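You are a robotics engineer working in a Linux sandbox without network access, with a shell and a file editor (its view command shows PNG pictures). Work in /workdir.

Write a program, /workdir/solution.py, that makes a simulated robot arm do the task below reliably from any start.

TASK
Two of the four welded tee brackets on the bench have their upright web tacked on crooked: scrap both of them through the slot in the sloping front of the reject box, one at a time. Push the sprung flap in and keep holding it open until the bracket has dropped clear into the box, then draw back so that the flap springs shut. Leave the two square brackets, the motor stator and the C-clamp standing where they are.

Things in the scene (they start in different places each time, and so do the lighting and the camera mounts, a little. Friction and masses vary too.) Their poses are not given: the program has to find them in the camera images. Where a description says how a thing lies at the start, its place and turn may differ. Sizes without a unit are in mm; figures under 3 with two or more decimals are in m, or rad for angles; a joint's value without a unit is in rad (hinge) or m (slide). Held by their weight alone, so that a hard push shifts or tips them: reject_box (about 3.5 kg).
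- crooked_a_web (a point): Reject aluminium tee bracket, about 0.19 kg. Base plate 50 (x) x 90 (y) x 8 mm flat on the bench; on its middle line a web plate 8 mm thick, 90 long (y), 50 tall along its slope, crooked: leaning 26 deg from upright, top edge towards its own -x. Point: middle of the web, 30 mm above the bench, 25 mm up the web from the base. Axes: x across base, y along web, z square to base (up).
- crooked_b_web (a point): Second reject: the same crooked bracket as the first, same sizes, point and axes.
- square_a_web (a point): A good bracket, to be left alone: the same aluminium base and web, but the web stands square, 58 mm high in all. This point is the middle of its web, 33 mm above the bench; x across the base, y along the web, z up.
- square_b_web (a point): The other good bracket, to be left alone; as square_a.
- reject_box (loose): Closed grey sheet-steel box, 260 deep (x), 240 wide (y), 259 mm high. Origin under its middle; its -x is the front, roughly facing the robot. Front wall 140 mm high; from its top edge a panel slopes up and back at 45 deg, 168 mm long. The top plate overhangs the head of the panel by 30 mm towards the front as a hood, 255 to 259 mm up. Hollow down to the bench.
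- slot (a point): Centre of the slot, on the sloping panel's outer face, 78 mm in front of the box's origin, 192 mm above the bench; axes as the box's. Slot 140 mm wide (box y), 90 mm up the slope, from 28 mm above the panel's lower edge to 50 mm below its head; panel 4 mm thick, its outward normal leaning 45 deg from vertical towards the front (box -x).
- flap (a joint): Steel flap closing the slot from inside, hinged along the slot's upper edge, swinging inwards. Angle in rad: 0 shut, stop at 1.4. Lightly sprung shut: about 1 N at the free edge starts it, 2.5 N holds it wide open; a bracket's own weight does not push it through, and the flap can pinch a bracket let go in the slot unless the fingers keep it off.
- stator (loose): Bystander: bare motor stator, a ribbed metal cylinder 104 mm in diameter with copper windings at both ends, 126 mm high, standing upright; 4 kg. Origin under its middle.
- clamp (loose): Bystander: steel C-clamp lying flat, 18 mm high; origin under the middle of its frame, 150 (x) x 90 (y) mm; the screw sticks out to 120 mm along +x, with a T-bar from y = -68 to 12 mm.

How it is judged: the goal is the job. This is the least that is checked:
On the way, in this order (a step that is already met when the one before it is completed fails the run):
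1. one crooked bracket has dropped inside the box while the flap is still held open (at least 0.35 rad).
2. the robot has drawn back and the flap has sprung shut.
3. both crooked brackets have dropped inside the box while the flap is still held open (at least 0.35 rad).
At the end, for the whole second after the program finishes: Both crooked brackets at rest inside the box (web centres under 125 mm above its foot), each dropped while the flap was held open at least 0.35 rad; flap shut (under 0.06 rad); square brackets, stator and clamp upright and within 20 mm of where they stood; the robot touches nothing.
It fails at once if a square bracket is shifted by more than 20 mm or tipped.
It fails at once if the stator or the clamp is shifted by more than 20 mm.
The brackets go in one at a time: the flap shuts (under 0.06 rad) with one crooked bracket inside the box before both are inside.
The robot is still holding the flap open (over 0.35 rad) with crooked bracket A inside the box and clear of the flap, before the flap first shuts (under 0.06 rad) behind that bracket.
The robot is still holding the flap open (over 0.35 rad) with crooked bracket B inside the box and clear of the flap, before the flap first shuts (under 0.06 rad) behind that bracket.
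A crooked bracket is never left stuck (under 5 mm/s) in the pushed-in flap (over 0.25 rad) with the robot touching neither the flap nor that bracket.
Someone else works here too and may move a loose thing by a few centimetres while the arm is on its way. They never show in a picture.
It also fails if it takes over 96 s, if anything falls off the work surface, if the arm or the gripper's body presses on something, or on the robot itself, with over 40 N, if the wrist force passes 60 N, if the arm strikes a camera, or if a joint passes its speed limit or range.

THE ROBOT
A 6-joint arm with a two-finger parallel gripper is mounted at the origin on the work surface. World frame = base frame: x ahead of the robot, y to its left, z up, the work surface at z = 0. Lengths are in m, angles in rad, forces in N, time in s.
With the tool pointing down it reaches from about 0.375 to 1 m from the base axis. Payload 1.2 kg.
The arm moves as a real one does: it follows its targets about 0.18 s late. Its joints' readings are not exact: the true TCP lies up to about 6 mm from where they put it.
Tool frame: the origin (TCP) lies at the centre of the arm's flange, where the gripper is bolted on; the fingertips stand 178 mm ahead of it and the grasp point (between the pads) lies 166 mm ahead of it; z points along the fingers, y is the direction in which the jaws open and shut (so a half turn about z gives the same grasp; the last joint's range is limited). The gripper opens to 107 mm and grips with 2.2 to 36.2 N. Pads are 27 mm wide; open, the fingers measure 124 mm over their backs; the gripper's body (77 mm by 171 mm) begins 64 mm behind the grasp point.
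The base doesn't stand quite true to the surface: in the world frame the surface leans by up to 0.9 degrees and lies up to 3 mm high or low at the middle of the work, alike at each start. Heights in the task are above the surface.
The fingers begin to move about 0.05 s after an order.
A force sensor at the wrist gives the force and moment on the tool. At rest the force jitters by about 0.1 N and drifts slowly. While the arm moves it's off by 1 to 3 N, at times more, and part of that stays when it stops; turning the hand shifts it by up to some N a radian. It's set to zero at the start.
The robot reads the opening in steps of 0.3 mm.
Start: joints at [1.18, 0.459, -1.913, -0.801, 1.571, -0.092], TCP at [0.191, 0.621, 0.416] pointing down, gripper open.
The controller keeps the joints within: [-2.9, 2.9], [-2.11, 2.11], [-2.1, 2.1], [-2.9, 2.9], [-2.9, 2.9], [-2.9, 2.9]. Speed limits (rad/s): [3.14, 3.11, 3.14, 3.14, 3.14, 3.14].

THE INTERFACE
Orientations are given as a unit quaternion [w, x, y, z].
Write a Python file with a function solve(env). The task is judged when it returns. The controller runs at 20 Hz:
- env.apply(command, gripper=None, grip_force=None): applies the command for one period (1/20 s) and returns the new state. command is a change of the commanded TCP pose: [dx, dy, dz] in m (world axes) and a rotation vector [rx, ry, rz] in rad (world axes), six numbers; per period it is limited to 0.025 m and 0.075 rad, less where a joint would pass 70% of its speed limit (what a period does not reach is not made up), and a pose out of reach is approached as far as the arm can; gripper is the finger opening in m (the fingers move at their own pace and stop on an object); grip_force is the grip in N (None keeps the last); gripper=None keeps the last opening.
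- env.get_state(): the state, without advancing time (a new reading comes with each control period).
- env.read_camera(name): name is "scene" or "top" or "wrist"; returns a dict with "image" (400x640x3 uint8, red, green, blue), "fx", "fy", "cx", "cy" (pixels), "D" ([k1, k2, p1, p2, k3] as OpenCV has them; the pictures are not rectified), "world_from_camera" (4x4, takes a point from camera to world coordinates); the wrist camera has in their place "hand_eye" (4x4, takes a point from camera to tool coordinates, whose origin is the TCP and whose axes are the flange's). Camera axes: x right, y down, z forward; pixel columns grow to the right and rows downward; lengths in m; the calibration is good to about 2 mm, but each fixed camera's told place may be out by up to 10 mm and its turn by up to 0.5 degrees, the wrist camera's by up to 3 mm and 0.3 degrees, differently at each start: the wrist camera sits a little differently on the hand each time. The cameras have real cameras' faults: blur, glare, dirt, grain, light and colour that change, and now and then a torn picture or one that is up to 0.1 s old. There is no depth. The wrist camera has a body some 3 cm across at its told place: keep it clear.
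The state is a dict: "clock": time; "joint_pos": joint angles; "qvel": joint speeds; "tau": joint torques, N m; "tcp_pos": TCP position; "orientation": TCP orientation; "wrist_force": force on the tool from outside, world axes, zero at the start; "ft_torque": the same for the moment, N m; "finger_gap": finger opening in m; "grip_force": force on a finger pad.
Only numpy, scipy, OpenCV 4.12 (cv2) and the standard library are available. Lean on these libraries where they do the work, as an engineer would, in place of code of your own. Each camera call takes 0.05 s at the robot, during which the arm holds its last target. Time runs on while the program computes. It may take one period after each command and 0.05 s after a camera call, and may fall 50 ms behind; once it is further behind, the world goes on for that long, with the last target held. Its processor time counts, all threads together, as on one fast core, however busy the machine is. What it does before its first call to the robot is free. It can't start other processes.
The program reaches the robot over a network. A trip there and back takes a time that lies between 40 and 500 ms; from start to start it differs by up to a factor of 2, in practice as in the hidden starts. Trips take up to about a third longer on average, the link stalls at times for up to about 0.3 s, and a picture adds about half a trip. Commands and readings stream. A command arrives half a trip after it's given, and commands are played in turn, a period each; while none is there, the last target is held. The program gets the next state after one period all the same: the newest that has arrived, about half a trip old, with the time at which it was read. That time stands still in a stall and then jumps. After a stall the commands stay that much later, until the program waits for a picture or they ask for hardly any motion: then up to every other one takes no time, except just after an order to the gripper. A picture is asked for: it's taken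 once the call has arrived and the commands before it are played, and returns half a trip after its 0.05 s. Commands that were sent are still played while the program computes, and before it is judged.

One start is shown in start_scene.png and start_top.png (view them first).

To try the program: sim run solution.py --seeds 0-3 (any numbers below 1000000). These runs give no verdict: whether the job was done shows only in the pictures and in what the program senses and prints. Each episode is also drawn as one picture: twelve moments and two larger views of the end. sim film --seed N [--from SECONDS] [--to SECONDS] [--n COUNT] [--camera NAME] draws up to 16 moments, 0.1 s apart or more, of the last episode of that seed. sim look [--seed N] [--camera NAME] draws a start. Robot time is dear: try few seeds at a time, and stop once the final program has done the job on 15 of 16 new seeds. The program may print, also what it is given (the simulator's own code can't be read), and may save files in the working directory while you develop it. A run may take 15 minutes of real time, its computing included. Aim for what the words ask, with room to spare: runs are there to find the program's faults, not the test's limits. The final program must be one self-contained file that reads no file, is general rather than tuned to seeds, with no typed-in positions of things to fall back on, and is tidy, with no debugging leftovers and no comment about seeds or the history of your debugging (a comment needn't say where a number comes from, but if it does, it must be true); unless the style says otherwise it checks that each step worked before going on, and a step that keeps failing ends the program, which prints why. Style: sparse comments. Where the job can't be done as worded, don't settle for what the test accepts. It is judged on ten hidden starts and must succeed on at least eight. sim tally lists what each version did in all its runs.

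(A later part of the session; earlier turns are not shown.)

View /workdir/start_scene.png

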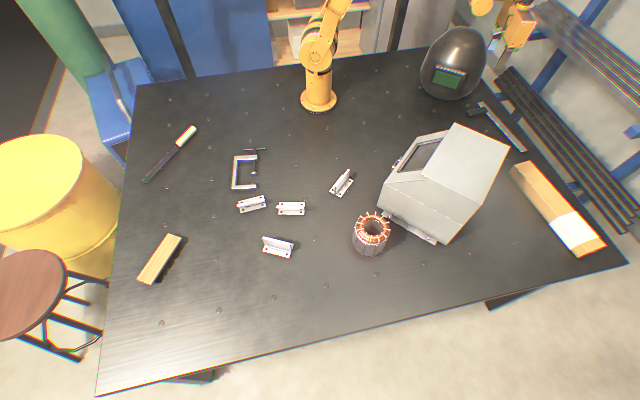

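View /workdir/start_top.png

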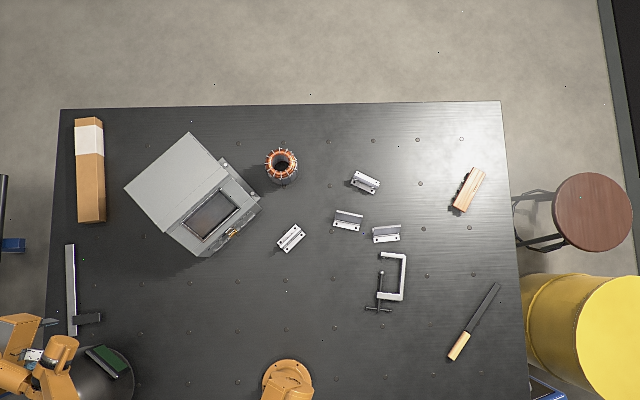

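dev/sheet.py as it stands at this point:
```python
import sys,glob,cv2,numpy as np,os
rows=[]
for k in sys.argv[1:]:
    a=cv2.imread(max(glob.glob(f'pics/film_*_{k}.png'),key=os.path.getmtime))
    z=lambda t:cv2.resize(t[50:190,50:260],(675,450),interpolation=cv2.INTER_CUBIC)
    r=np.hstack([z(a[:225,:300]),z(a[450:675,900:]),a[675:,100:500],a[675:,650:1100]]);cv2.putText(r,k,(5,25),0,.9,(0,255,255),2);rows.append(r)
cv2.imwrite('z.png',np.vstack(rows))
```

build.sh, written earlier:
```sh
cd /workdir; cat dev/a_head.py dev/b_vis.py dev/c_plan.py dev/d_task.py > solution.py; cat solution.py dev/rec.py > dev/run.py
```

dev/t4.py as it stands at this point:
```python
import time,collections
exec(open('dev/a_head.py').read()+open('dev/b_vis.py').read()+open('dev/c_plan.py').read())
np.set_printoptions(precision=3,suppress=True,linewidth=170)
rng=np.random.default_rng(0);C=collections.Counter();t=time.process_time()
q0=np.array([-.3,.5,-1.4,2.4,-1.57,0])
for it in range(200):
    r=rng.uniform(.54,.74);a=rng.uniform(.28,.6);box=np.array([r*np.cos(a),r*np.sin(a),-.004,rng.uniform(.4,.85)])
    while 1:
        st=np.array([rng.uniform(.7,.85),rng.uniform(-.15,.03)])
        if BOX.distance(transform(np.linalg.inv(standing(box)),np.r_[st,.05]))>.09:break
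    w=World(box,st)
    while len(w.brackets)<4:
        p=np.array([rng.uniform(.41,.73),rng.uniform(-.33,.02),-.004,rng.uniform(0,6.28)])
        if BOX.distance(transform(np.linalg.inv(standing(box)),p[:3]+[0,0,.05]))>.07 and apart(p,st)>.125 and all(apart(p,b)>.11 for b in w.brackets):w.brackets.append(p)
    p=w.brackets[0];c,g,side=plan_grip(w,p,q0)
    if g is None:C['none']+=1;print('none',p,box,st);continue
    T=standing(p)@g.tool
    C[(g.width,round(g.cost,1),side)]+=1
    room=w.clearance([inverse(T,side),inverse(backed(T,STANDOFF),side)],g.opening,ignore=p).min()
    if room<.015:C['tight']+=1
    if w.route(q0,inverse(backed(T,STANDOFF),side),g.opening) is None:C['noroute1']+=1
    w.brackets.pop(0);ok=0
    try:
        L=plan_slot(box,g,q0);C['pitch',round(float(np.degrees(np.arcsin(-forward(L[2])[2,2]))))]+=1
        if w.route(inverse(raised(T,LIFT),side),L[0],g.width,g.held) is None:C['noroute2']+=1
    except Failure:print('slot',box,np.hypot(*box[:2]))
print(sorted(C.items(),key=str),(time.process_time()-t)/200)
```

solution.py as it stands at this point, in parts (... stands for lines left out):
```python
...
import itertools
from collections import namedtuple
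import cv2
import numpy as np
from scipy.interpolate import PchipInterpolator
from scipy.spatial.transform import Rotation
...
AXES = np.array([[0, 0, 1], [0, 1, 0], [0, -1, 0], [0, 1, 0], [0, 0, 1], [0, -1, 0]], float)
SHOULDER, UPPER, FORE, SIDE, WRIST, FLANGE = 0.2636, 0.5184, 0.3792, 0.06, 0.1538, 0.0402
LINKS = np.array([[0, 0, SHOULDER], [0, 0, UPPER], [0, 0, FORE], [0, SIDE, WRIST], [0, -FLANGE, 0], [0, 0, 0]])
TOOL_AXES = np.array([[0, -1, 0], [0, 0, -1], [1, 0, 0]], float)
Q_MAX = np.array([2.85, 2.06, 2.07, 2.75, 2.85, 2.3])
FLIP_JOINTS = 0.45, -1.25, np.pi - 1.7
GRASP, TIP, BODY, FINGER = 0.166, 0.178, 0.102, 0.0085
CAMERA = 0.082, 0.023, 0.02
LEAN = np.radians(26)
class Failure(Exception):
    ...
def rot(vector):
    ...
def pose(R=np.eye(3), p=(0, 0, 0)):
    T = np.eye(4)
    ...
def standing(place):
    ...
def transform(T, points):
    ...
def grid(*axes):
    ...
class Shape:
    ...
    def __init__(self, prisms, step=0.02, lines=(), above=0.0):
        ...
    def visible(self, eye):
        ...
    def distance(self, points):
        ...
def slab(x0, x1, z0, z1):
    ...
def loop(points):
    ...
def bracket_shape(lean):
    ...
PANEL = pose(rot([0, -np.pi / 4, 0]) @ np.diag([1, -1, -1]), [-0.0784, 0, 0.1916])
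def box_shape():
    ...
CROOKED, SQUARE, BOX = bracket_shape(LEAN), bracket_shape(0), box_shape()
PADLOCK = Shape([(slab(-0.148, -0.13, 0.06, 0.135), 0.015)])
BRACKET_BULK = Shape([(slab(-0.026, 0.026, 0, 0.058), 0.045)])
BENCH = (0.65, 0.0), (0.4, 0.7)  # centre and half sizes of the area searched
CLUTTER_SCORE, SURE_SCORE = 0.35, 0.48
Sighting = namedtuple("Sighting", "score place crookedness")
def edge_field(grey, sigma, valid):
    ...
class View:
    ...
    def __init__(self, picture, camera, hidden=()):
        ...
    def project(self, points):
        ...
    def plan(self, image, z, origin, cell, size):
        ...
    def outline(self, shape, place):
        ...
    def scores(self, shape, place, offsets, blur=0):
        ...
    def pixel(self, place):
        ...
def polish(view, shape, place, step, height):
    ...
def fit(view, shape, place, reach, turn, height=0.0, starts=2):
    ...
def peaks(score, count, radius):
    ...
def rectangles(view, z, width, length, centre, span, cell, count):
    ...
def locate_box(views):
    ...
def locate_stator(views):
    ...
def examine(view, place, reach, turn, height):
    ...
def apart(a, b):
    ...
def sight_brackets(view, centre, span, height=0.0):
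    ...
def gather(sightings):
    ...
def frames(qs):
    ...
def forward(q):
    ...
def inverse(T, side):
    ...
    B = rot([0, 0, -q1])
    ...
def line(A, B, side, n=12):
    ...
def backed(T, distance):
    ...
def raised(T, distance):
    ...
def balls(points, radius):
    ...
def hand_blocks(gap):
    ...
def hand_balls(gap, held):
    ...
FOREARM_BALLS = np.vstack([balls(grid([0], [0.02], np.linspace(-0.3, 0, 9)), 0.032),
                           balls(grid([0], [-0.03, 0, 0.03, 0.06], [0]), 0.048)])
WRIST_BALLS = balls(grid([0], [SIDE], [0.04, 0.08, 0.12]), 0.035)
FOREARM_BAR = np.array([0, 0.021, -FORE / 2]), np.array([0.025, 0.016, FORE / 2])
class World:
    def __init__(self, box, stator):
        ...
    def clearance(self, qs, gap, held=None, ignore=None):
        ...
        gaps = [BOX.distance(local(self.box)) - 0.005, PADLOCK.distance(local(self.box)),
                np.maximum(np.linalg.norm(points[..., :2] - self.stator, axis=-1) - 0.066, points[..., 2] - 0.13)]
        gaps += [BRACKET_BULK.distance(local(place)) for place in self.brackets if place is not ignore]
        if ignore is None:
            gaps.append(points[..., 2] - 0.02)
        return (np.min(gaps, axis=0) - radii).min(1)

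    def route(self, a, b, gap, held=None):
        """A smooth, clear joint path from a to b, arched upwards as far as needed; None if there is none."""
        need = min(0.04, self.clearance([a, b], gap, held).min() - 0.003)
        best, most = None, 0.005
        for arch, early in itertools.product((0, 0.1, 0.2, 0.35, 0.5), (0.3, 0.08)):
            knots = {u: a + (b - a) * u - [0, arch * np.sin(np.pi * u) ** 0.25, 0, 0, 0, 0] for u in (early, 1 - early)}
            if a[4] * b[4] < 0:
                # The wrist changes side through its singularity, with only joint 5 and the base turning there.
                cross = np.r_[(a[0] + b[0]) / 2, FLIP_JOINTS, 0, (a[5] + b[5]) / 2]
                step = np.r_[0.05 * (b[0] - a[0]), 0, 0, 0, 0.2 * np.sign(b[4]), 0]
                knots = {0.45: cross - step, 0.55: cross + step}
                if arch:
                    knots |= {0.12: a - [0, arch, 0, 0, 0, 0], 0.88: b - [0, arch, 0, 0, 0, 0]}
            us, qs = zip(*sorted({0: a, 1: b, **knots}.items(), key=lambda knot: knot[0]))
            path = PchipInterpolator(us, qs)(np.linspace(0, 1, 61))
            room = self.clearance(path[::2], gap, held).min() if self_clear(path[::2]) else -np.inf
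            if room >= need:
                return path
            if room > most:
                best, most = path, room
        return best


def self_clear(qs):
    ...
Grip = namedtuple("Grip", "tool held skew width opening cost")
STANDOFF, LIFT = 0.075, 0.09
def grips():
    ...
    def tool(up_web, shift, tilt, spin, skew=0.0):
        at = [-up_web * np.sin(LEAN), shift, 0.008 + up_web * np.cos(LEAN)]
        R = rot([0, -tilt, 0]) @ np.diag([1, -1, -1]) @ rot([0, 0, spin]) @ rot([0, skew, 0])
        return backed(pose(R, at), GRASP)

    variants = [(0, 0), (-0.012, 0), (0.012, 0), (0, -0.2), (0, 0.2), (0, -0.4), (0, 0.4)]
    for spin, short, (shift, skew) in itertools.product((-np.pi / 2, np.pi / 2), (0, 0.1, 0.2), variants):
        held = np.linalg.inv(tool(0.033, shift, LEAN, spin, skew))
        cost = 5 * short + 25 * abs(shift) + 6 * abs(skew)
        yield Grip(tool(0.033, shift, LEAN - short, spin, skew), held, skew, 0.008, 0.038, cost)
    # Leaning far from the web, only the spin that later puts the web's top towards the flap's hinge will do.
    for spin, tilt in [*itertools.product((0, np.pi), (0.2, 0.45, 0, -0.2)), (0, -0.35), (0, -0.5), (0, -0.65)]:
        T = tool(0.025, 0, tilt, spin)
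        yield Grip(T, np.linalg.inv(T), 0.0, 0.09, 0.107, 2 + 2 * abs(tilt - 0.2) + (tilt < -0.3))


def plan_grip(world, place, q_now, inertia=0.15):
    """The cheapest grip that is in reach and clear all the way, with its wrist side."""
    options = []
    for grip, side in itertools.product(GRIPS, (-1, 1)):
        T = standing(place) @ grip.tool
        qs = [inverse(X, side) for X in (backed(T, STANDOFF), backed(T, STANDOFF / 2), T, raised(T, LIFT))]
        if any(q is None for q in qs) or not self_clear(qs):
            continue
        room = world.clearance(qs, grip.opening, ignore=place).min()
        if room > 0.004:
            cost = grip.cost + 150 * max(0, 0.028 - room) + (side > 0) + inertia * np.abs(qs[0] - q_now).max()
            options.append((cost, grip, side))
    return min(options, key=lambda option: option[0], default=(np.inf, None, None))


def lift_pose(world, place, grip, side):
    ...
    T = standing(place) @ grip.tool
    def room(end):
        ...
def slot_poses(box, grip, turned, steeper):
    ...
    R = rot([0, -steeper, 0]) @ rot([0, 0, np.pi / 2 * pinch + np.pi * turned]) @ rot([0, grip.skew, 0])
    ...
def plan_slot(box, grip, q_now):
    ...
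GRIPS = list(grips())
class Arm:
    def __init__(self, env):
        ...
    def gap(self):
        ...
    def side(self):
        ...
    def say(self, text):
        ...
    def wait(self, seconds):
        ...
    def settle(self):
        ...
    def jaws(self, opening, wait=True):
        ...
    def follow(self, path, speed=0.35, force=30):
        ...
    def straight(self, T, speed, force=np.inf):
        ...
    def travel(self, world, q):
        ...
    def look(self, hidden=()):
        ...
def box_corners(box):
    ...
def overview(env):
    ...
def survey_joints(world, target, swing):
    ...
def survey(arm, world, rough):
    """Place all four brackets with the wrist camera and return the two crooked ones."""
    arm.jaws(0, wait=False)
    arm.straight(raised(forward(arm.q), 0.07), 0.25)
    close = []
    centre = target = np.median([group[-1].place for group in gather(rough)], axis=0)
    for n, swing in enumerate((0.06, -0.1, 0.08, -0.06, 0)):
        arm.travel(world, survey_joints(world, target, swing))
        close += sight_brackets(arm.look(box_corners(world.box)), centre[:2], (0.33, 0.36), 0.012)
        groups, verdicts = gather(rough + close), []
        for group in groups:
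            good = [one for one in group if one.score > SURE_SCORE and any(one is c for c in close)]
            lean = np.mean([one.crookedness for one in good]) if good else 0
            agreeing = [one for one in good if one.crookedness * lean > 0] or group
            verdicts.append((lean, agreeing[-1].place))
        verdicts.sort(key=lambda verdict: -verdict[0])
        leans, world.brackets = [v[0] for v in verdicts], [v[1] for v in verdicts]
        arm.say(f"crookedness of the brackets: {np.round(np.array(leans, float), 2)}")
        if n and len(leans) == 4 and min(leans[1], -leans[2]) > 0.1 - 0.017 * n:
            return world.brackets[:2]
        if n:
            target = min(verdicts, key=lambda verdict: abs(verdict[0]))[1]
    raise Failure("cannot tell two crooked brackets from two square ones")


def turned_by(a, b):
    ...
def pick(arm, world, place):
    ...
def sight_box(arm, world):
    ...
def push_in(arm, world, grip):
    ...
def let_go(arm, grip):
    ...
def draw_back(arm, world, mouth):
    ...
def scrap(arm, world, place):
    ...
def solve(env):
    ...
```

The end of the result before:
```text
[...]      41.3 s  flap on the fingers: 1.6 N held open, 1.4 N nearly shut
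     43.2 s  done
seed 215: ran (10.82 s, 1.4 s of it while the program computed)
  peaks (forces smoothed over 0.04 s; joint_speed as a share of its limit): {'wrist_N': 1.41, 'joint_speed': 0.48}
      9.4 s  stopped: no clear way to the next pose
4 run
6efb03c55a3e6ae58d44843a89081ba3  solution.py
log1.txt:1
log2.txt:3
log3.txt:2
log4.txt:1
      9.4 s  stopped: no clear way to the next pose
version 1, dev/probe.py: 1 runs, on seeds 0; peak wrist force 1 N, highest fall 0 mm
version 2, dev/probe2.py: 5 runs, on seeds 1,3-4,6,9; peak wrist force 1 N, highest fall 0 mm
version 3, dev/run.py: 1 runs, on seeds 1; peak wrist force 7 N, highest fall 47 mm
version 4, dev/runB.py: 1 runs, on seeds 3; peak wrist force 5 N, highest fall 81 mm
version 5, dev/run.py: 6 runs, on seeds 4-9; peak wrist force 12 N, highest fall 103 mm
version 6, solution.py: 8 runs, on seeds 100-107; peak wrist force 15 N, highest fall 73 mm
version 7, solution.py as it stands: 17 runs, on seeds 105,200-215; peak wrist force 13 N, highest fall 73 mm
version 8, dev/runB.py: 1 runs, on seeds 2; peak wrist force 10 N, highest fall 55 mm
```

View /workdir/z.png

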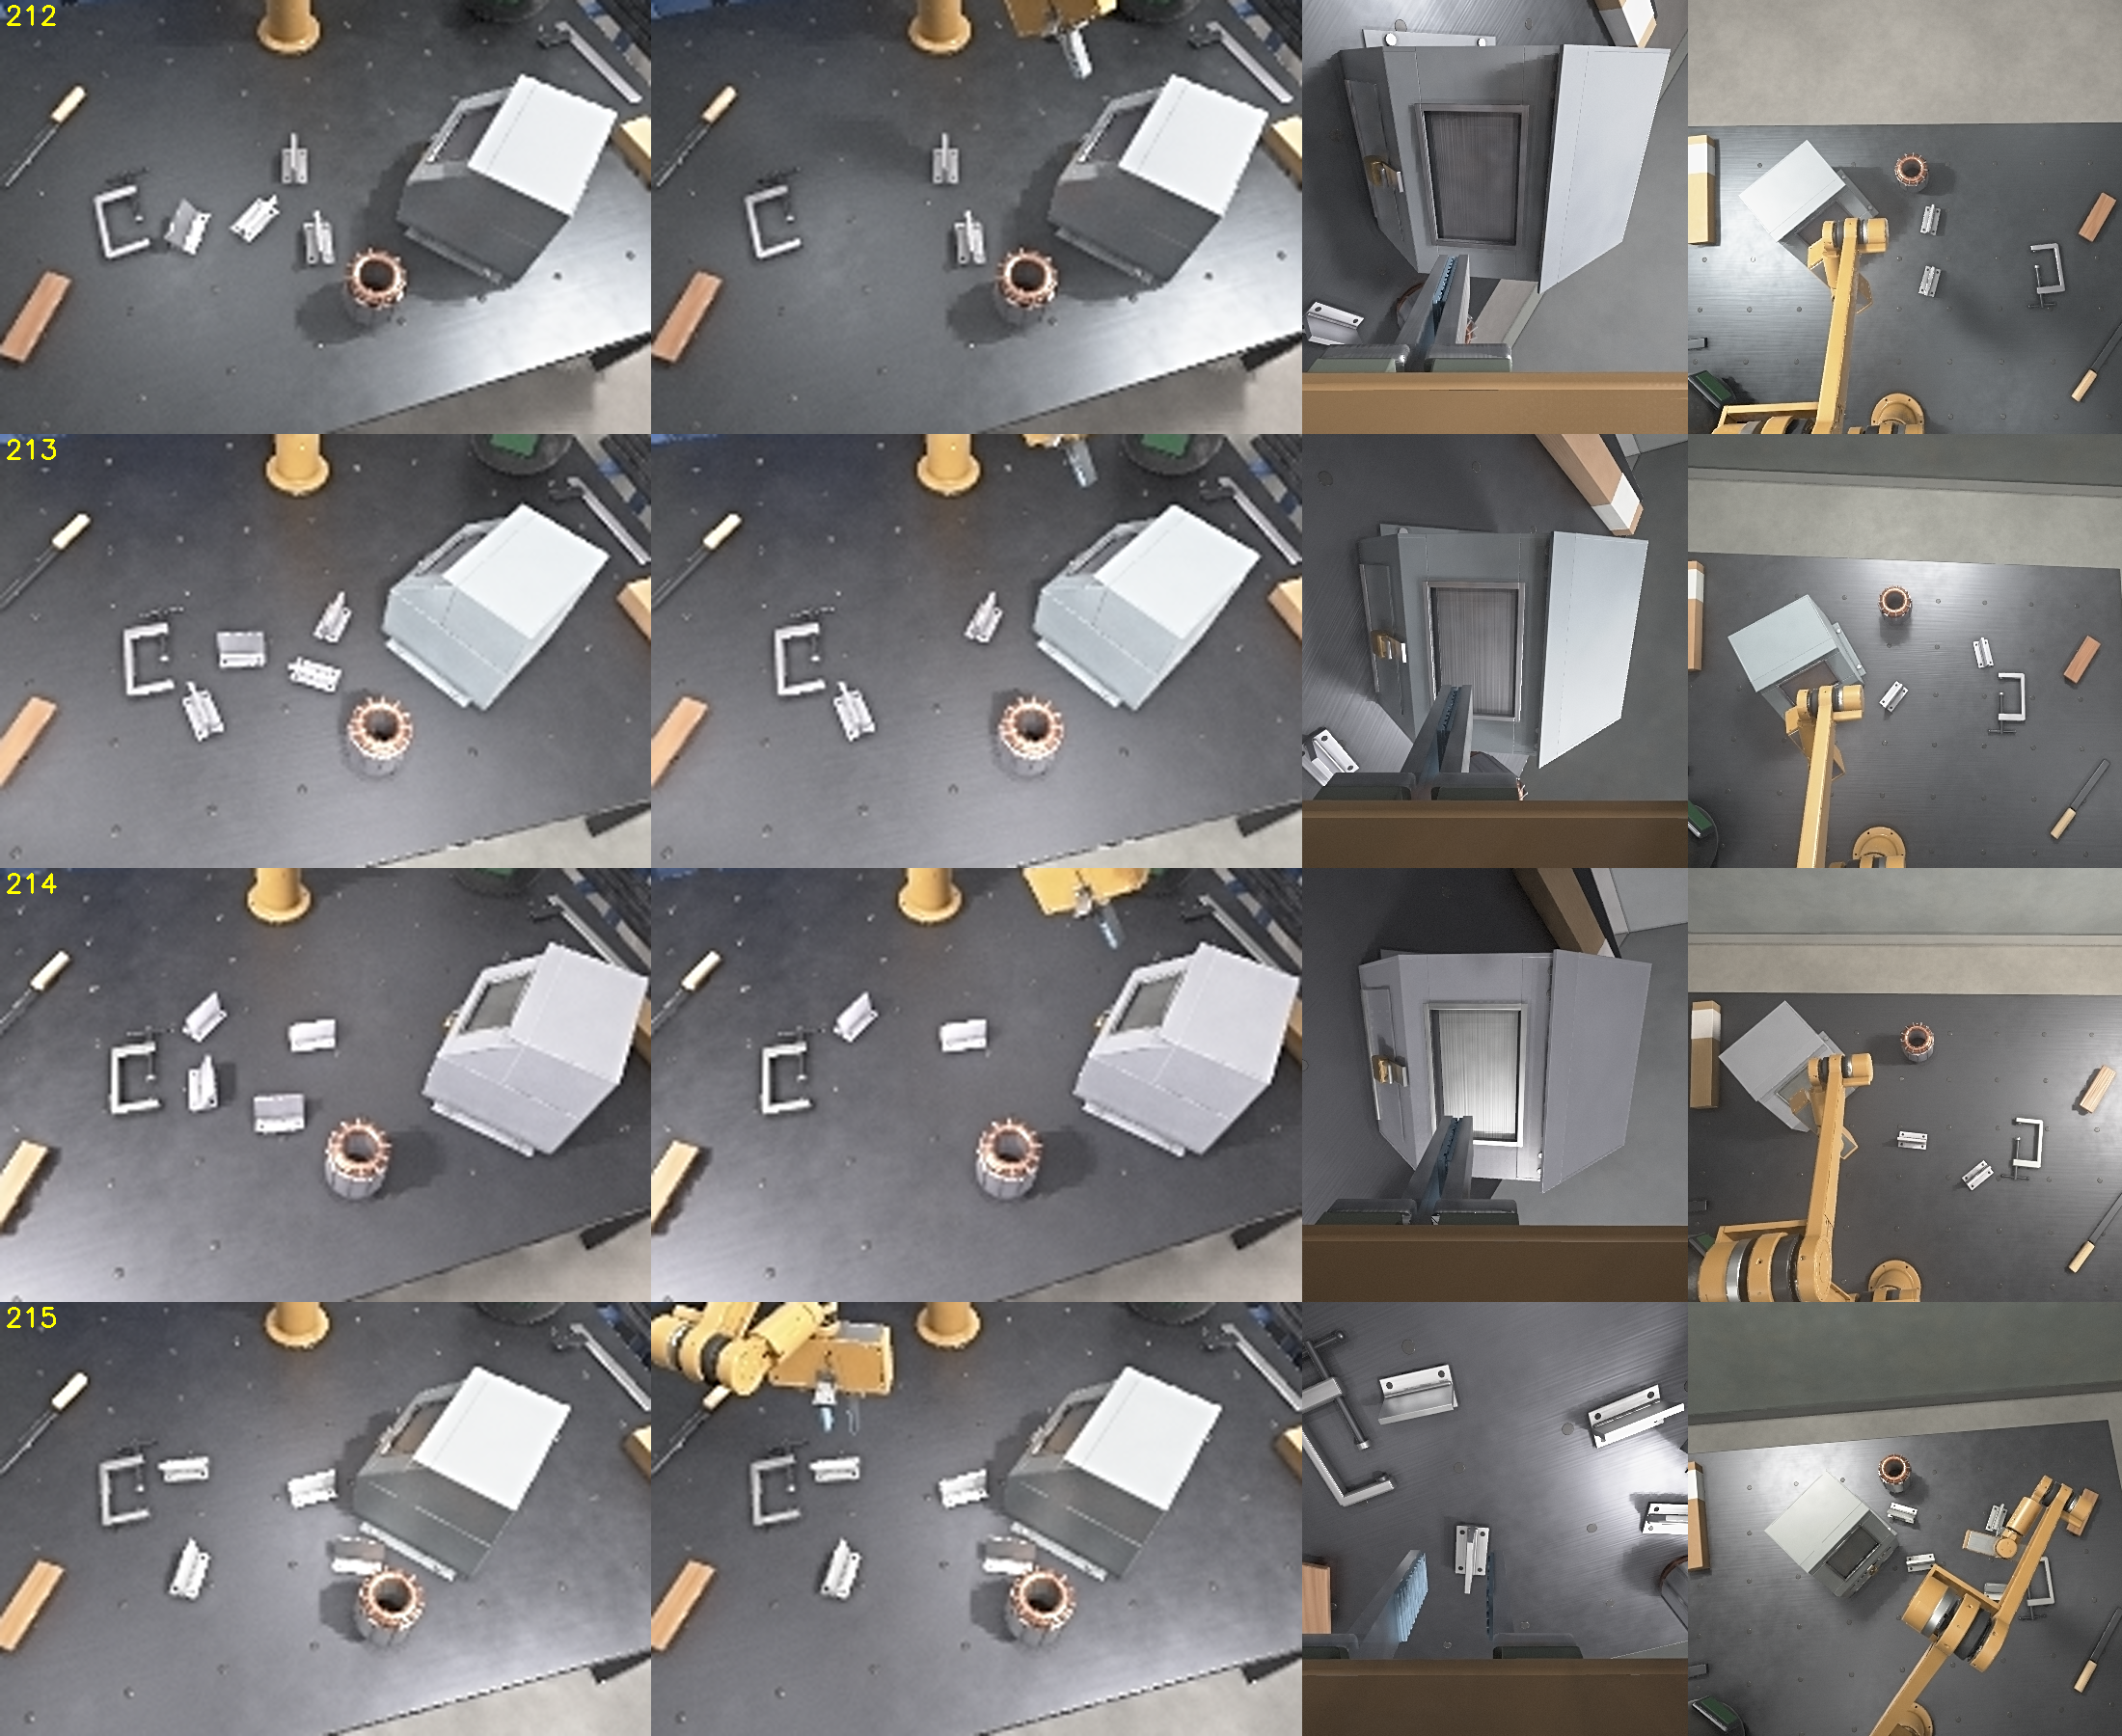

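```bash
cd /workdir; cat log?.txt | grep -c "of the brackets"; grep -A4 "seed 21[45]: " log4.txt; grep -h "box: " log?.txt | awk '{print $5}' | sort | head -3; cat > dev/t9.py <<'E'
import collections,time
exec(open('solution.py').read())
np.set_printoptions(precision=2,suppress=True,linewidth=170)
rng=np.random.default_rng(3);C=collections.Counter()
def R(tag,w,a,b,gap,held=None):
    C[tag]+=1
    if w.route(a,b,gap,held) is None:
        C[tag+' none']+=1;P=np.linspace(a,b,31)
        print(tag,a,b,'self',self_clear(P),'ends',w.clearance([a,b],gap,held))
for it in range(300):
    r=rng.uniform(.59,.73);a=rng.uniform(.28,.6);box=np.array([r*np.cos(a),r*np.sin(a),-.004,rng.uniform(.4,.85)])
    D=lambda P:BOX.distance(transform(np.linalg.inv(standing(box)),P))
    while 1:
        st=np.array([rng.uniform(.7,.85),rng.uniform(-.15,.03)])
        if D(np.r_[st,.05])>.09:break
    w=World(box,st)
    while len(w.brackets)<4:
        p=np.array([rng.uniform(.41,.73),rng.uniform(-.38,.03),-.004,rng.uniform(0,6.28)])
        if D(p[:3]+[0,0,.05])>.06 and apart(p,st)>.12 and all(apart(p,b)>.11 for b in w.brackets):w.brackets.append(p)
    c=np.median(w.brackets,0);q=inverse(raised(forward([1.18,.459,-1.913,-.801,1.571,-.092]),.07),1)
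    try:
        for sw,t in((.06,c),(-.1,c))+(((.08,w.brackets[2]),(-.06,w.brackets[3])) if it%3==0 else ()):
            q2=survey_joints(w,t,sw);R('survey',w,q,q2,0);q=q2
        for p in w.brackets[:2]:
            _,g,side=plan_grip(w,p,q)
            if g is None:raise Failure('grip')
            q2=inverse(backed(standing(p)@g.tool,STANDOFF),side);R('pick',w,q,q2,g.opening)
            q=inverse(lift_pose(w,p,g,side),side);w.brackets=[b for b in w.brackets if b is not p]
            q2=plan_slot(box,g,q)[0];R('carry',w,q,q2,g.width,g.held);q=q2
    except Failure as e:C[str(e)]+=1
print(C)
E
OMP_NUM_THREADS=1 python3 dev/t9.py
```

```text
33
seed 214: ran (44.57 s, 1.92 s of it while the program computed)
  peaks (forces smoothed over 0.04 s; joint_speed as a share of its limit): {'wrist_N': 7.3, 'joint_speed': 0.48}; upsets: ['crooked_a was moved 24 mm at 8.8 s']
  printed:
      5.9 s  crookedness of the brackets: [ 0.22  0.18 -0.09 -0.29]
      7.6 s  crookedness of the brackets: [ 0.25  0.21 -0.14 -0.31]
--
seed 215: ran (10.82 s, 1.4 s of it while the program computed)
  peaks (forces smoothed over 0.04 s; joint_speed as a share of its limit): {'wrist_N': 1.41, 'joint_speed': 0.48}
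  printed:
      7.2 s  crookedness of the brackets: [ 0.21  0.2  -0.3  -0.31]
      8.9 s  crookedness of the brackets: [ 0.28  0.25 -0.23 -0.29]
0.51,
0.52,
0.56,
pick [-0.74  0.69 -1.36  2.52 -1.62 -0.31] [-0.57  1.12 -1.04  2.73 -1.39  0.81] self False ends [0.2  0.03]
carry [-0.6   1.07 -1.1   2.72 -1.39  0.79] [-0.13  0.5  -1.6   2.13 -2.08  0.81] self False ends [0.05 0.09]
pick [-0.33  0.53 -1.66  2.38 -1.61 -0.28] [-0.17  1.13 -1.03  2.74 -1.39  0.8 ] self False ends [0.2  0.03]
Counter({'survey': 800, 'pick': 595, 'carry': 595, 'grip': 3, 'pick none': 2, 'carry none': 1})
```

```bash
cd /workdir; cp solution.py dev/v7.py; python3 - <<'E'
s=open('dev/c_plan.py').read()
s=s.replace('''    def route(self, a, b, gap, held=None):
        """A smooth, clear joint path from a to b, arched upwards as far as needed; None if there is none."""
''','''    def route(self, a, b, gap, held=None):
        """A smooth, clear joint path from a to b, unfolding the wrist on the way if it must; None if there is none."""
        paths = (self.arched(a, b, gap, held, unfold) for unfold in (0, 0.2, 0.45))
        return next((path for path in paths if path is not None), None)

    def arched(self, a, b, gap, held, unfold):
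        """The joint path arched upwards just far enough to be clear, or failing that the clearest one."""
''')
s=s.replace('''            knots = {u: a + (b - a) * u - [0, arch * np.sin(np.pi * u) ** 0.25, 0, 0, 0, 0] for u in (early, 1 - early)}
''','''            knots = {u: a + (b - a) * u - [0, arch * np.sin(np.pi * u) ** 0.25, 0, unfold, 0, 0]
                     for u in (early, 1 - early)}
''').replace('''                    knots |= {0.12: a - [0, arch, 0, 0, 0, 0], 0.88: b - [0, arch, 0, 0, 0, 0]}
''','''                    knots |= {u: end - [0, arch, 0, unfold * (end[4] < 0), 0, 0] for u, end in ((0.12, a), (0.88, b))}
''')
open('dev/c_plan.py','w').write(s)
E
sh dev/build.sh; diff dev/v7.py solution.py; awk 'length>120' solution.py; OMP_NUM_THREADS=1 python3 dev/t9.py; sim run solution.py --seeds 215; python3 dev/sheet.py 215
```

View /workdir/z.png

```text
428c428,433
<         """A smooth, clear joint path from a to b, arched upwards as far as needed; None if there is none."""
---
>         """A smooth, clear joint path from a to b, unfolding the wrist on the way if it must; None if there is none."""
>         paths = (self.arched(a, b, gap, held, unfold) for unfold in (0, 0.2, 0.45))
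>         return next((path for path in paths if path is not None), None)
> 
>     def arched(self, a, b, gap, held, unfold):
>         """The joint path arched upwards just far enough to be clear, or failing that the clearest one."""
432c437,438
<             knots = {u: a + (b - a) * u - [0, arch * np.sin(np.pi * u) ** 0.25, 0, 0, 0, 0] for u in (early, 1 - early)}
---
>             knots = {u: a + (b - a) * u - [0, arch * np.sin(np.pi * u) ** 0.25, 0, unfold, 0, 0]
>                      for u in (early, 1 - early)}
439c445
<                     knots |= {0.12: a - [0, arch, 0, 0, 0, 0], 0.88: b - [0, arch, 0, 0, 0, 0]}
---
>                     knots |= {u: end - [0, arch, 0, unfold * (end[4] < 0), 0, 0] for u, end in ((0.12, a), (0.88, b))}
Counter({'survey': 800, 'pick': 595, 'carry': 595, 'grip': 3})
seed 215: ran (28.66 s, 1.68 s of it while the program computed)
  peaks (forces smoothed over 0.04 s; joint_speed as a share of its limit): {'wrist_N': 9.12, 'joint_speed': 0.48}; upsets: ['crooked_a was moved 25 mm at 10.0 s']
  printed:
      7.2 s  crookedness of the brackets: [ 0.21  0.2  -0.3  -0.31]
      8.9 s  crookedness of the brackets: [ 0.28  0.25 -0.23 -0.29]
     11.7 s  bracket: match 0.79, crookedness 0.35, 25 mm from where it was expected
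     12.8 s  bracket: match 0.88, crookedness 0.38, 1 mm from where it was expected
     16.2 s  lifted, jaws at 8.0 mm
     18.3 s  box: match 0.65, 12 mm from where it was expected
     19.9 s  box: match 0.63, 1 mm from where it was expected
     25.3 s  flap on the fingers: 1.6 N held open, 1.3 N nearly shut
     27.3 s  bracket scrapped
     27.3 s  stopped: no room to grip the crooked bracket
seed 215 drawn, picture: /workdir/pics/film_41_215.png
1 run
```

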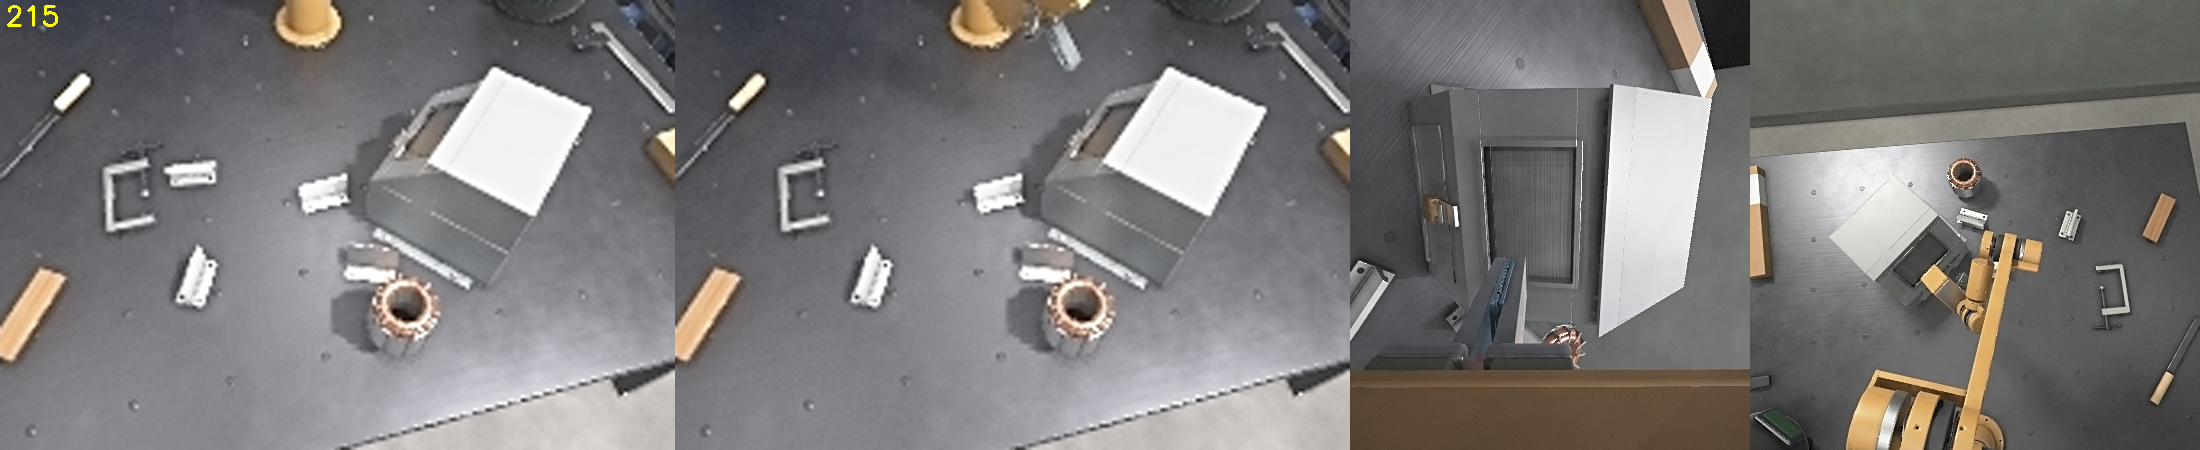

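```bash
cd /workdir; (cat solution.py; cat <<'E'
def solve(env):
    import pickle
    w,r=overview(env);pickle.dump((w.box,w.stator,[g[-1].place for g in gather(r)],[g[-1].crookedness for g in gather(r)]),open('data/l215.pkl','wb'))
E
) > dev/lay.py; sim run dev/lay.py --seeds 215 | head -1; cat > dev/t10.py <<'E'
import pickle
exec(open('solution.py').read())
np.set_printoptions(precision=3,suppress=True,linewidth=170)
box,st,B,c=pickle.load(open('data/l215.pkl','rb'));print(box,st,B,c)
p=max(B,key=lambda b:b[0]+b[1]);p[2]=-.006;w=World(box,st);w.brackets=B
print(transform(np.linalg.inv(standing(box)),p[:3]),apart(p,st))
def tool(up_web, shift, tilt, spin, skew=0.0):
    at = [-up_web * np.sin(LEAN), shift, 0.008 + up_web * np.cos(LEAN)]
    return backed(pose(rot([0, -tilt, 0]) @ np.diag([1, -1, -1]) @ rot([0, 0, spin]) @ rot([0, skew, 0]), at), GRASP)
res=[]
for sp,sh,s,k,side in itertools.product((-np.pi/2,np.pi/2),(-.2,-.1,0,.1,.2,.3),(-.025,-.012,0,.012,.025),(-.6,-.4,-.2,0,.2,.4,.6),(-1,1)):
    T=standing(p)@tool(.033,s,LEAN-sh,sp,k);qs=[inverse(X,side) for X in(backed(T,STANDOFF),backed(T,STANDOFF/2),T,raised(T,LIFT))]
    if all(q is not None for q in qs) and self_clear(qs):res.append((w.clearance(qs,.038,ignore=p).min(),sp,sh,s,k,side))
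print(np.array(sorted(res)[::-1][:25]))
E
python3 dev/t10.py
```

```text
seed 215: ran (2.26 s, 0.64 s of it while the program computed)
[0.588 0.167 0.    0.741] [ 0.795 -0.025] [array([ 0.498, -0.083,  0.   ,  0.038]), array([ 0.378, -0.324,  0.   ,  2.999]), array([ 0.619, -0.35 ,  0.   ,  1.142]), array([ 0.672, -0.037,  0.   ,  5.891])] [np.float32(-0.016705155), np.float32(0.23714307), np.float32(-0.113869786), np.float32(0.16405353)]
[-0.077 -0.207 -0.006] 0.12394000657252272
[[ 0.018 -1.571  0.3   -0.025  0.4   -1.   ]
 [ 0.016 -1.571  0.3   -0.012  0.6   -1.   ]
 [ 0.015 -1.571  0.3   -0.025  0.6   -1.   ]
 [ 0.015 -1.571  0.2   -0.025  0.4   -1.   ]
 [ 0.014 -1.571  0.3    0.     0.6   -1.   ]
 [ 0.014  1.571  0.3   -0.025 -0.6   -1.   ]
 [ 0.011  1.571  0.2   -0.025 -0.6   -1.   ]
 [ 0.01  -1.571  0.3   -0.012  0.4   -1.   ]
 [ 0.01  -1.571  0.1   -0.025  0.4   -1.   ]
 [ 0.009 -1.571  0.2   -0.025  0.6   -1.   ]
 [ 0.009 -1.571  0.2   -0.012  0.6   -1.   ]
 [ 0.009 -1.571  0.2    0.     0.6   -1.   ]
 [ 0.008  1.571  0.1   -0.025 -0.6   -1.   ]
 [ 0.006 -1.571  0.3   -0.025  0.2   -1.   ]
 [ 0.006  1.571  0.2   -0.012 -0.6   -1.   ]
 [ 0.006 -1.571  0.2   -0.012  0.4   -1.   ]
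 [ 0.005 -1.571  0.1   -0.012  0.4   -1.   ]
 [ 0.004  1.571  0.1   -0.012 -0.6   -1.   ]
 [ 0.004 -1.571  0.2   -0.025  0.2   -1.   ]
 [ 0.004 -1.571  0.2    0.012  0.6   -1.   ]
 [ 0.003 -1.571  0.3    0.012  0.6   -1.   ]
 [ 0.002  1.571  0.    -0.025 -0.6   -1.   ]
 [ 0.002  1.571  0.3   -0.012 -0.6   -1.   ]
 [ 0.002  1.571  0.    -0.012 -0.6   -1.   ]
 [ 0.001 -1.571  0.1   -0.025  0.6   -1.   ]]
```

```bash
cd /workdir; python3 - <<'E'
s=open('dev/c_plan.py').read()
s=s.replace('''        yield Grip(T, np.linalg.inv(T), 0.0, 0.09, 0.107, 2 + 2 * abs(tilt - 0.2) + (tilt < -0.3))
''','''        yield Grip(T, np.linalg.inv(T), 0.0, 0.09, 0.107, 2 + 2 * abs(tilt - 0.2) + (tilt < -0.3))
    # Last resort: a skewed pinch near one end of the web.
    for spin, short, shift, skew in grid([-np.pi / 2, np.pi / 2], [0, 0.1, 0.2], [-0.025, 0.025], [-0.4, 0, 0.4]):
        held = np.linalg.inv(tool(0.033, shift, LEAN, spin, skew))
        yield Grip(tool(0.033, shift, LEAN - short, spin, skew), held, skew, 0.008, 0.038, 12 + 2 * short)
''').replace("a skewed pinch near one end","a pinch near one end")
s=s.replace('''    for grip, side in itertools.product(GRIPS, (-1, 1)):
''','''    for grip, side in itertools.product(GRIPS, (-1, 1)):
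        if any(option[0] < grip.cost for option in options):
            continue
''')
open('dev/c_plan.py','w').write(s)
E
sh dev/build.sh; awk 'length>120' solution.py; export OMP_NUM_THREADS=1; python3 dev/t8.py | tail -1; python3 dev/t9.py; sim run solution.py --seeds 215; python3 dev/sheet.py 215; sim film --seed 215 --from 30 --to 45 --n 16 --camera wrist
```

View /workdir/z.png

View /workdir/pics/part_4_215.png

```text
[('all', 2845), ('none', 5), ('noroute2', 0), ('slant', 48), ((0.008, 0), 62), ((0.008, 0.3), 38), ((0.008, 0.5), 24), ((0.008, 0.8), 12), ((0.008, 1.0), 7), ((0.008, 1.2), 30), ((0.008, 1.3), 9), ((0.008, 1.7), 13), ((0.008, 2.2), 13), ((0.008, 2.4), 18), ((0.008, 2.9), 5), ((0.008, 3.4), 1), ((0.008, np.float64(12.2)), 1), ((0.008, np.float64(12.4)), 4), ((0.09, 2.0), 2), ((0.09, 2.4), 11), ((0.09, 2.8), 34), ((0.09, 4.1), 6), ((0.09, 4.4), 4), ((0.09, 4.7), 1)]
Counter({'survey': 800, 'pick': 598, 'carry': 598, 'grip': 1})
seed 215: ran (45.98 s, 1.91 s of it while the program computed)
  peaks (forces smoothed over 0.04 s; joint_speed as a share of its limit): {'wrist_N': 12.84, 'joint_speed': 0.48}; upsets: ['crooked_a was moved 25 mm at 10.0 s']
  printed:
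      7.2 s  crookedness of the brackets: [ 0.21  0.2  -0.3  -0.31]
      9.1 s  crookedness of the brackets: [ 0.26  0.26 -0.23 -0.29]
     11.7 s  bracket: match 0.79, crookedness 0.35, 25 mm from where it was expected
     12.7 s  bracket: match 0.88, crookedness 0.38, 1 mm from where it was expected
     16.1 s  lifted, jaws at 8.0 mm
     18.2 s  box: match 0.64, 12 mm from where it was expected
     19.7 s  box: match 0.63, 1 mm from where it was expected
     25.1 s  flap on the fingers: 1.6 N held open, 1.3 N nearly shut
     27.1 s  bracket scrapped
     29.1 s  bracket: match 0.78, crookedness 0.39, 4 mm from where it was expected
     32.7 s  lifted, jaws at 8.0 mm
     35.6 s  box: match 0.66, 1 mm from where it was expected
     37.0 s  box: match 0.64, 1 mm from where it was expected
     42.5 s  flap on the fingers: 1.6 N held open, 1.5 N nearly shut
     44.6 s  bracket scrapped
     44.6 s  done
seed 215 drawn, picture: /workdir/pics/film_43_215.png
1 run
picture: /workdir/pics/part_4_215.png
```

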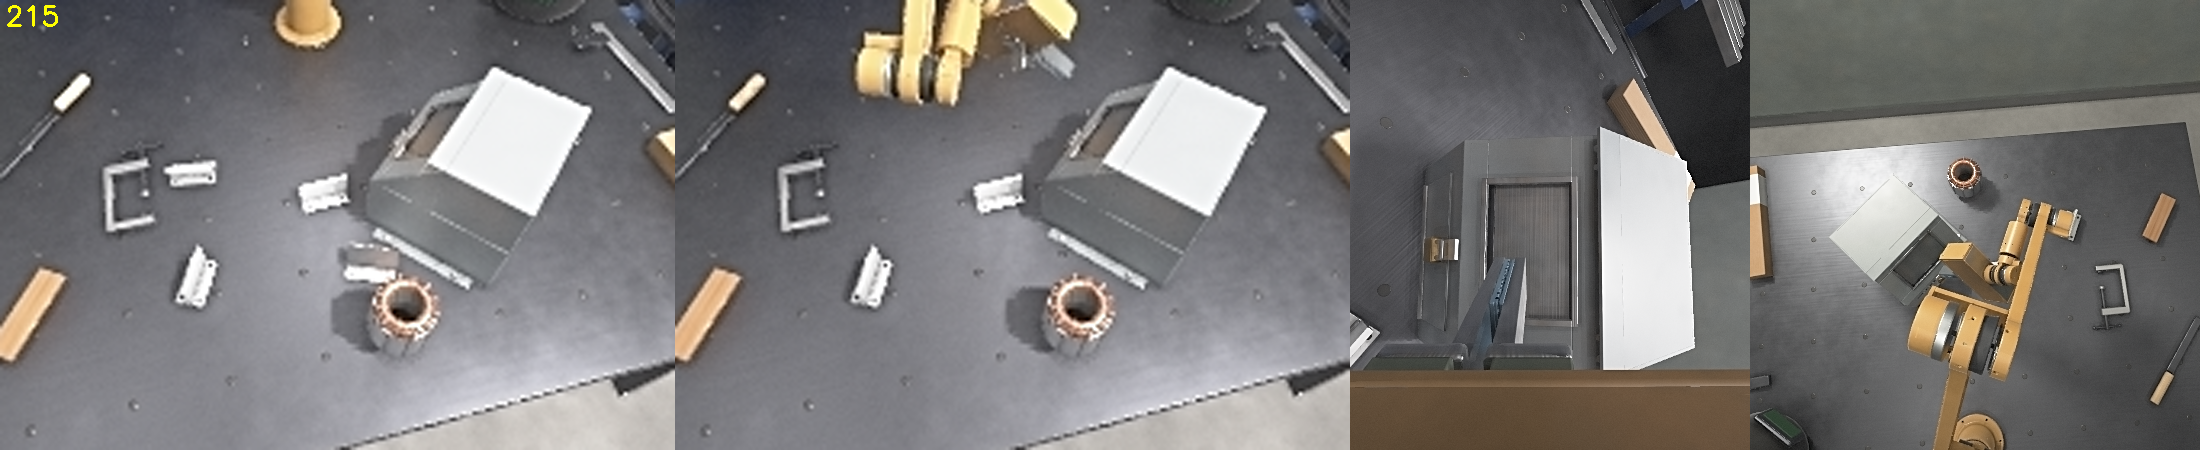

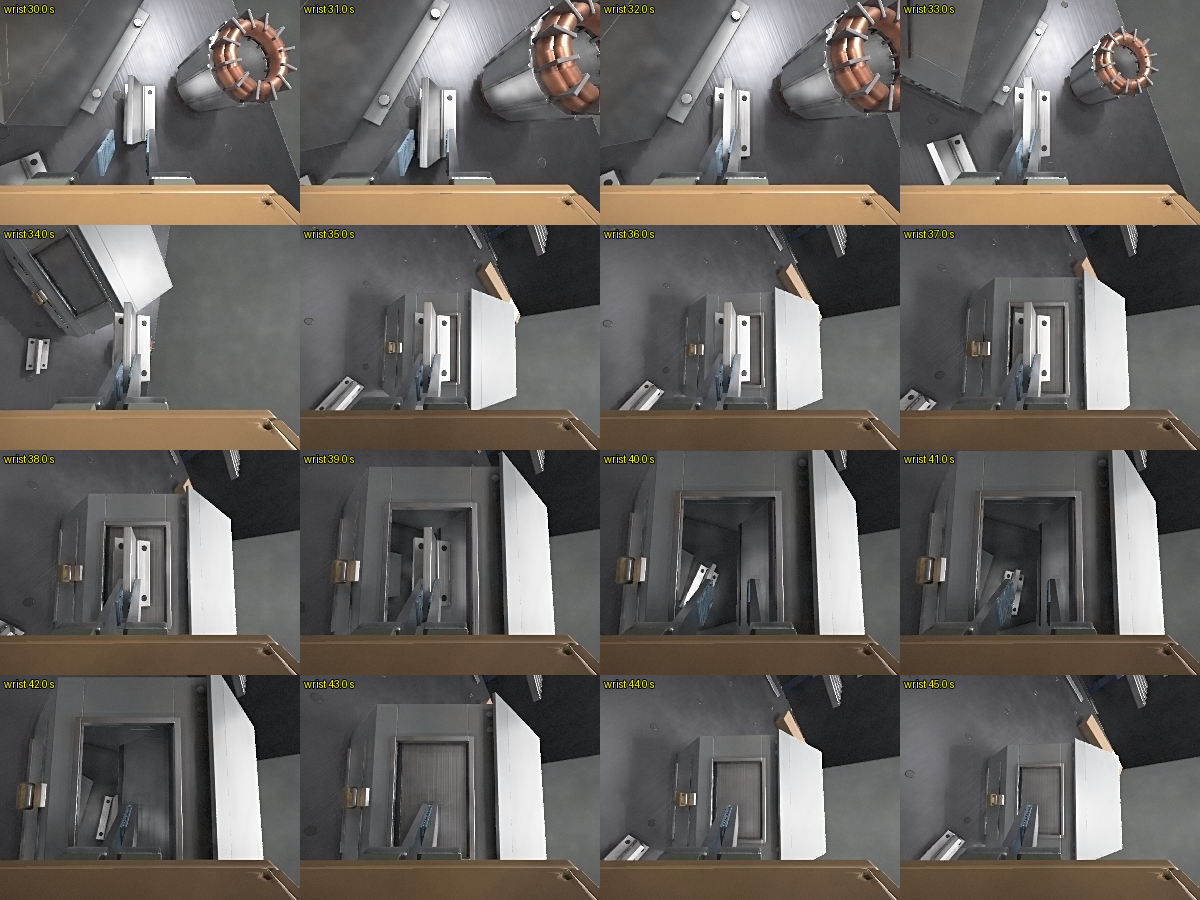

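```bash
cd /workdir; OMP_NUM_THREADS=1 python3 - <<'E'
import numpy as np,ast,re
A,B={},{};exec(open('dev/v7.py').read(),A);exec(open('solution.py').read(),B)
rng=np.random.default_rng(5);same=diff=0
for it in range(200):
    r=rng.uniform(.59,.73);a=rng.uniform(.28,.6);box=np.array([r*np.cos(a),r*np.sin(a),-.004,rng.uniform(.4,.85)]);st=np.array([rng.uniform(.72,.85),rng.uniform(-.15,-.02)]);P=[]
    while len(P)<4:
        p=np.array([rng.uniform(.41,.73),rng.uniform(-.38,.03),-.004,rng.uniform(0,6.28)])
        if A['BOX'].distance(A['transform'](np.linalg.inv(A['standing'](box)),p[:3]+[0,0,.05]))>.06 and A['apart'](p,st)>.12 and all(A['apart'](p,b)>.11 for b in P):P.append(p)
    out=[]
    for M in A,B:
        w=M['World'](box,st);w.brackets=P;q=M['survey_joints'](w,np.median(P,0),-.1);_,g,s=M['plan_grip'](w,P[0],q)
        out.append(None if g is None else w.route(q,M['inverse'](M['backed'](M['standing'](P[0])@g.tool,.075),s),g.opening))
    if out[0] is not None:
        ok=np.array_equal(*out);same+=ok;diff+=not ok
print(same,diff)
s=open('solution.py').read()
print('unused',[n for n in set(re.findall(r'\b[A-Z][A-Z_]{2,}\b',s))|set(re.findall(r'def (\w+)',s)) if len(re.findall(r'\b'+n+r'\b',s))<2], len(s.splitlines()))
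E
grep -n "open(\|pickle\|seed" solution.py; grep -n "#" solution.py; cat log?.txt | grep -o "ran ([0-9.]*" | sort | sed -n '2p;$p'; grep -B3 -A1 "of the brackets" log3.txt | grep -A3 "seed 210" | head -3; rm -f z.png z2.png; mv log?.txt dev/; sim tally | tail -4
```

```text
199 0
unused ['WARP_INVERSE_MAP', 'BORDER_CONSTANT', 'solve'] 831
12:# Arm
53:# ---------------------------------------------------------------- shapes
108:# Panel frame in the box: origin at the slot's centre, x up the slope, z the inward normal.
124:# ---------------------------------------------------------------- vision
126:BENCH = (0.65, 0.0), (0.4, 0.7)  # centre and half sizes of the area searched
329:# ---------------------------------------------------------------- kinematics and planning
440:                # The wrist changes side through its singularity, with only joint 5 and the base turning there.
464:# tool: its pose in the bracket's frame; held: the bracket's pose in the tool's once gripped;
465:# skew: the tool's turn about the jaws' axis, kept in the slot so that the bracket goes in square.
482:    # Leaning far from the web, only the spin that later puts the web's top towards the flap's hinge will do.
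486:    # Last resort: a pinch near one end of the web.
552:# ---------------------------------------------------------------- the robot
641:# ---------------------------------------------------------------- the job
ran (42.74
ran (55.06
seed 210: ran (46.39 s, 2.0 s of it while the program computed)
  peaks (forces smoothed over 0.04 s; joint_speed as a share of its limit): {'wrist_N': 11.37, 'joint_speed': 0.48}; upsets: ['crooked_a was moved 23 mm at 12.3 s']
  printed:
version 8, dev/runB.py: 1 runs, on seeds 2; peak wrist force 10 N, highest fall 55 mm
version 9, solution.py: 1 runs, on seeds 215; peak wrist force 9 N, highest fall 59 mm
version 10, dev/lay.py: 1 runs, on seeds 215; peak wrist force 0 N, highest fall 0 mm
version 11, solution.py as it stands: 1 runs, on seeds 215; peak wrist force 13 N, highest fall 66 mm
```

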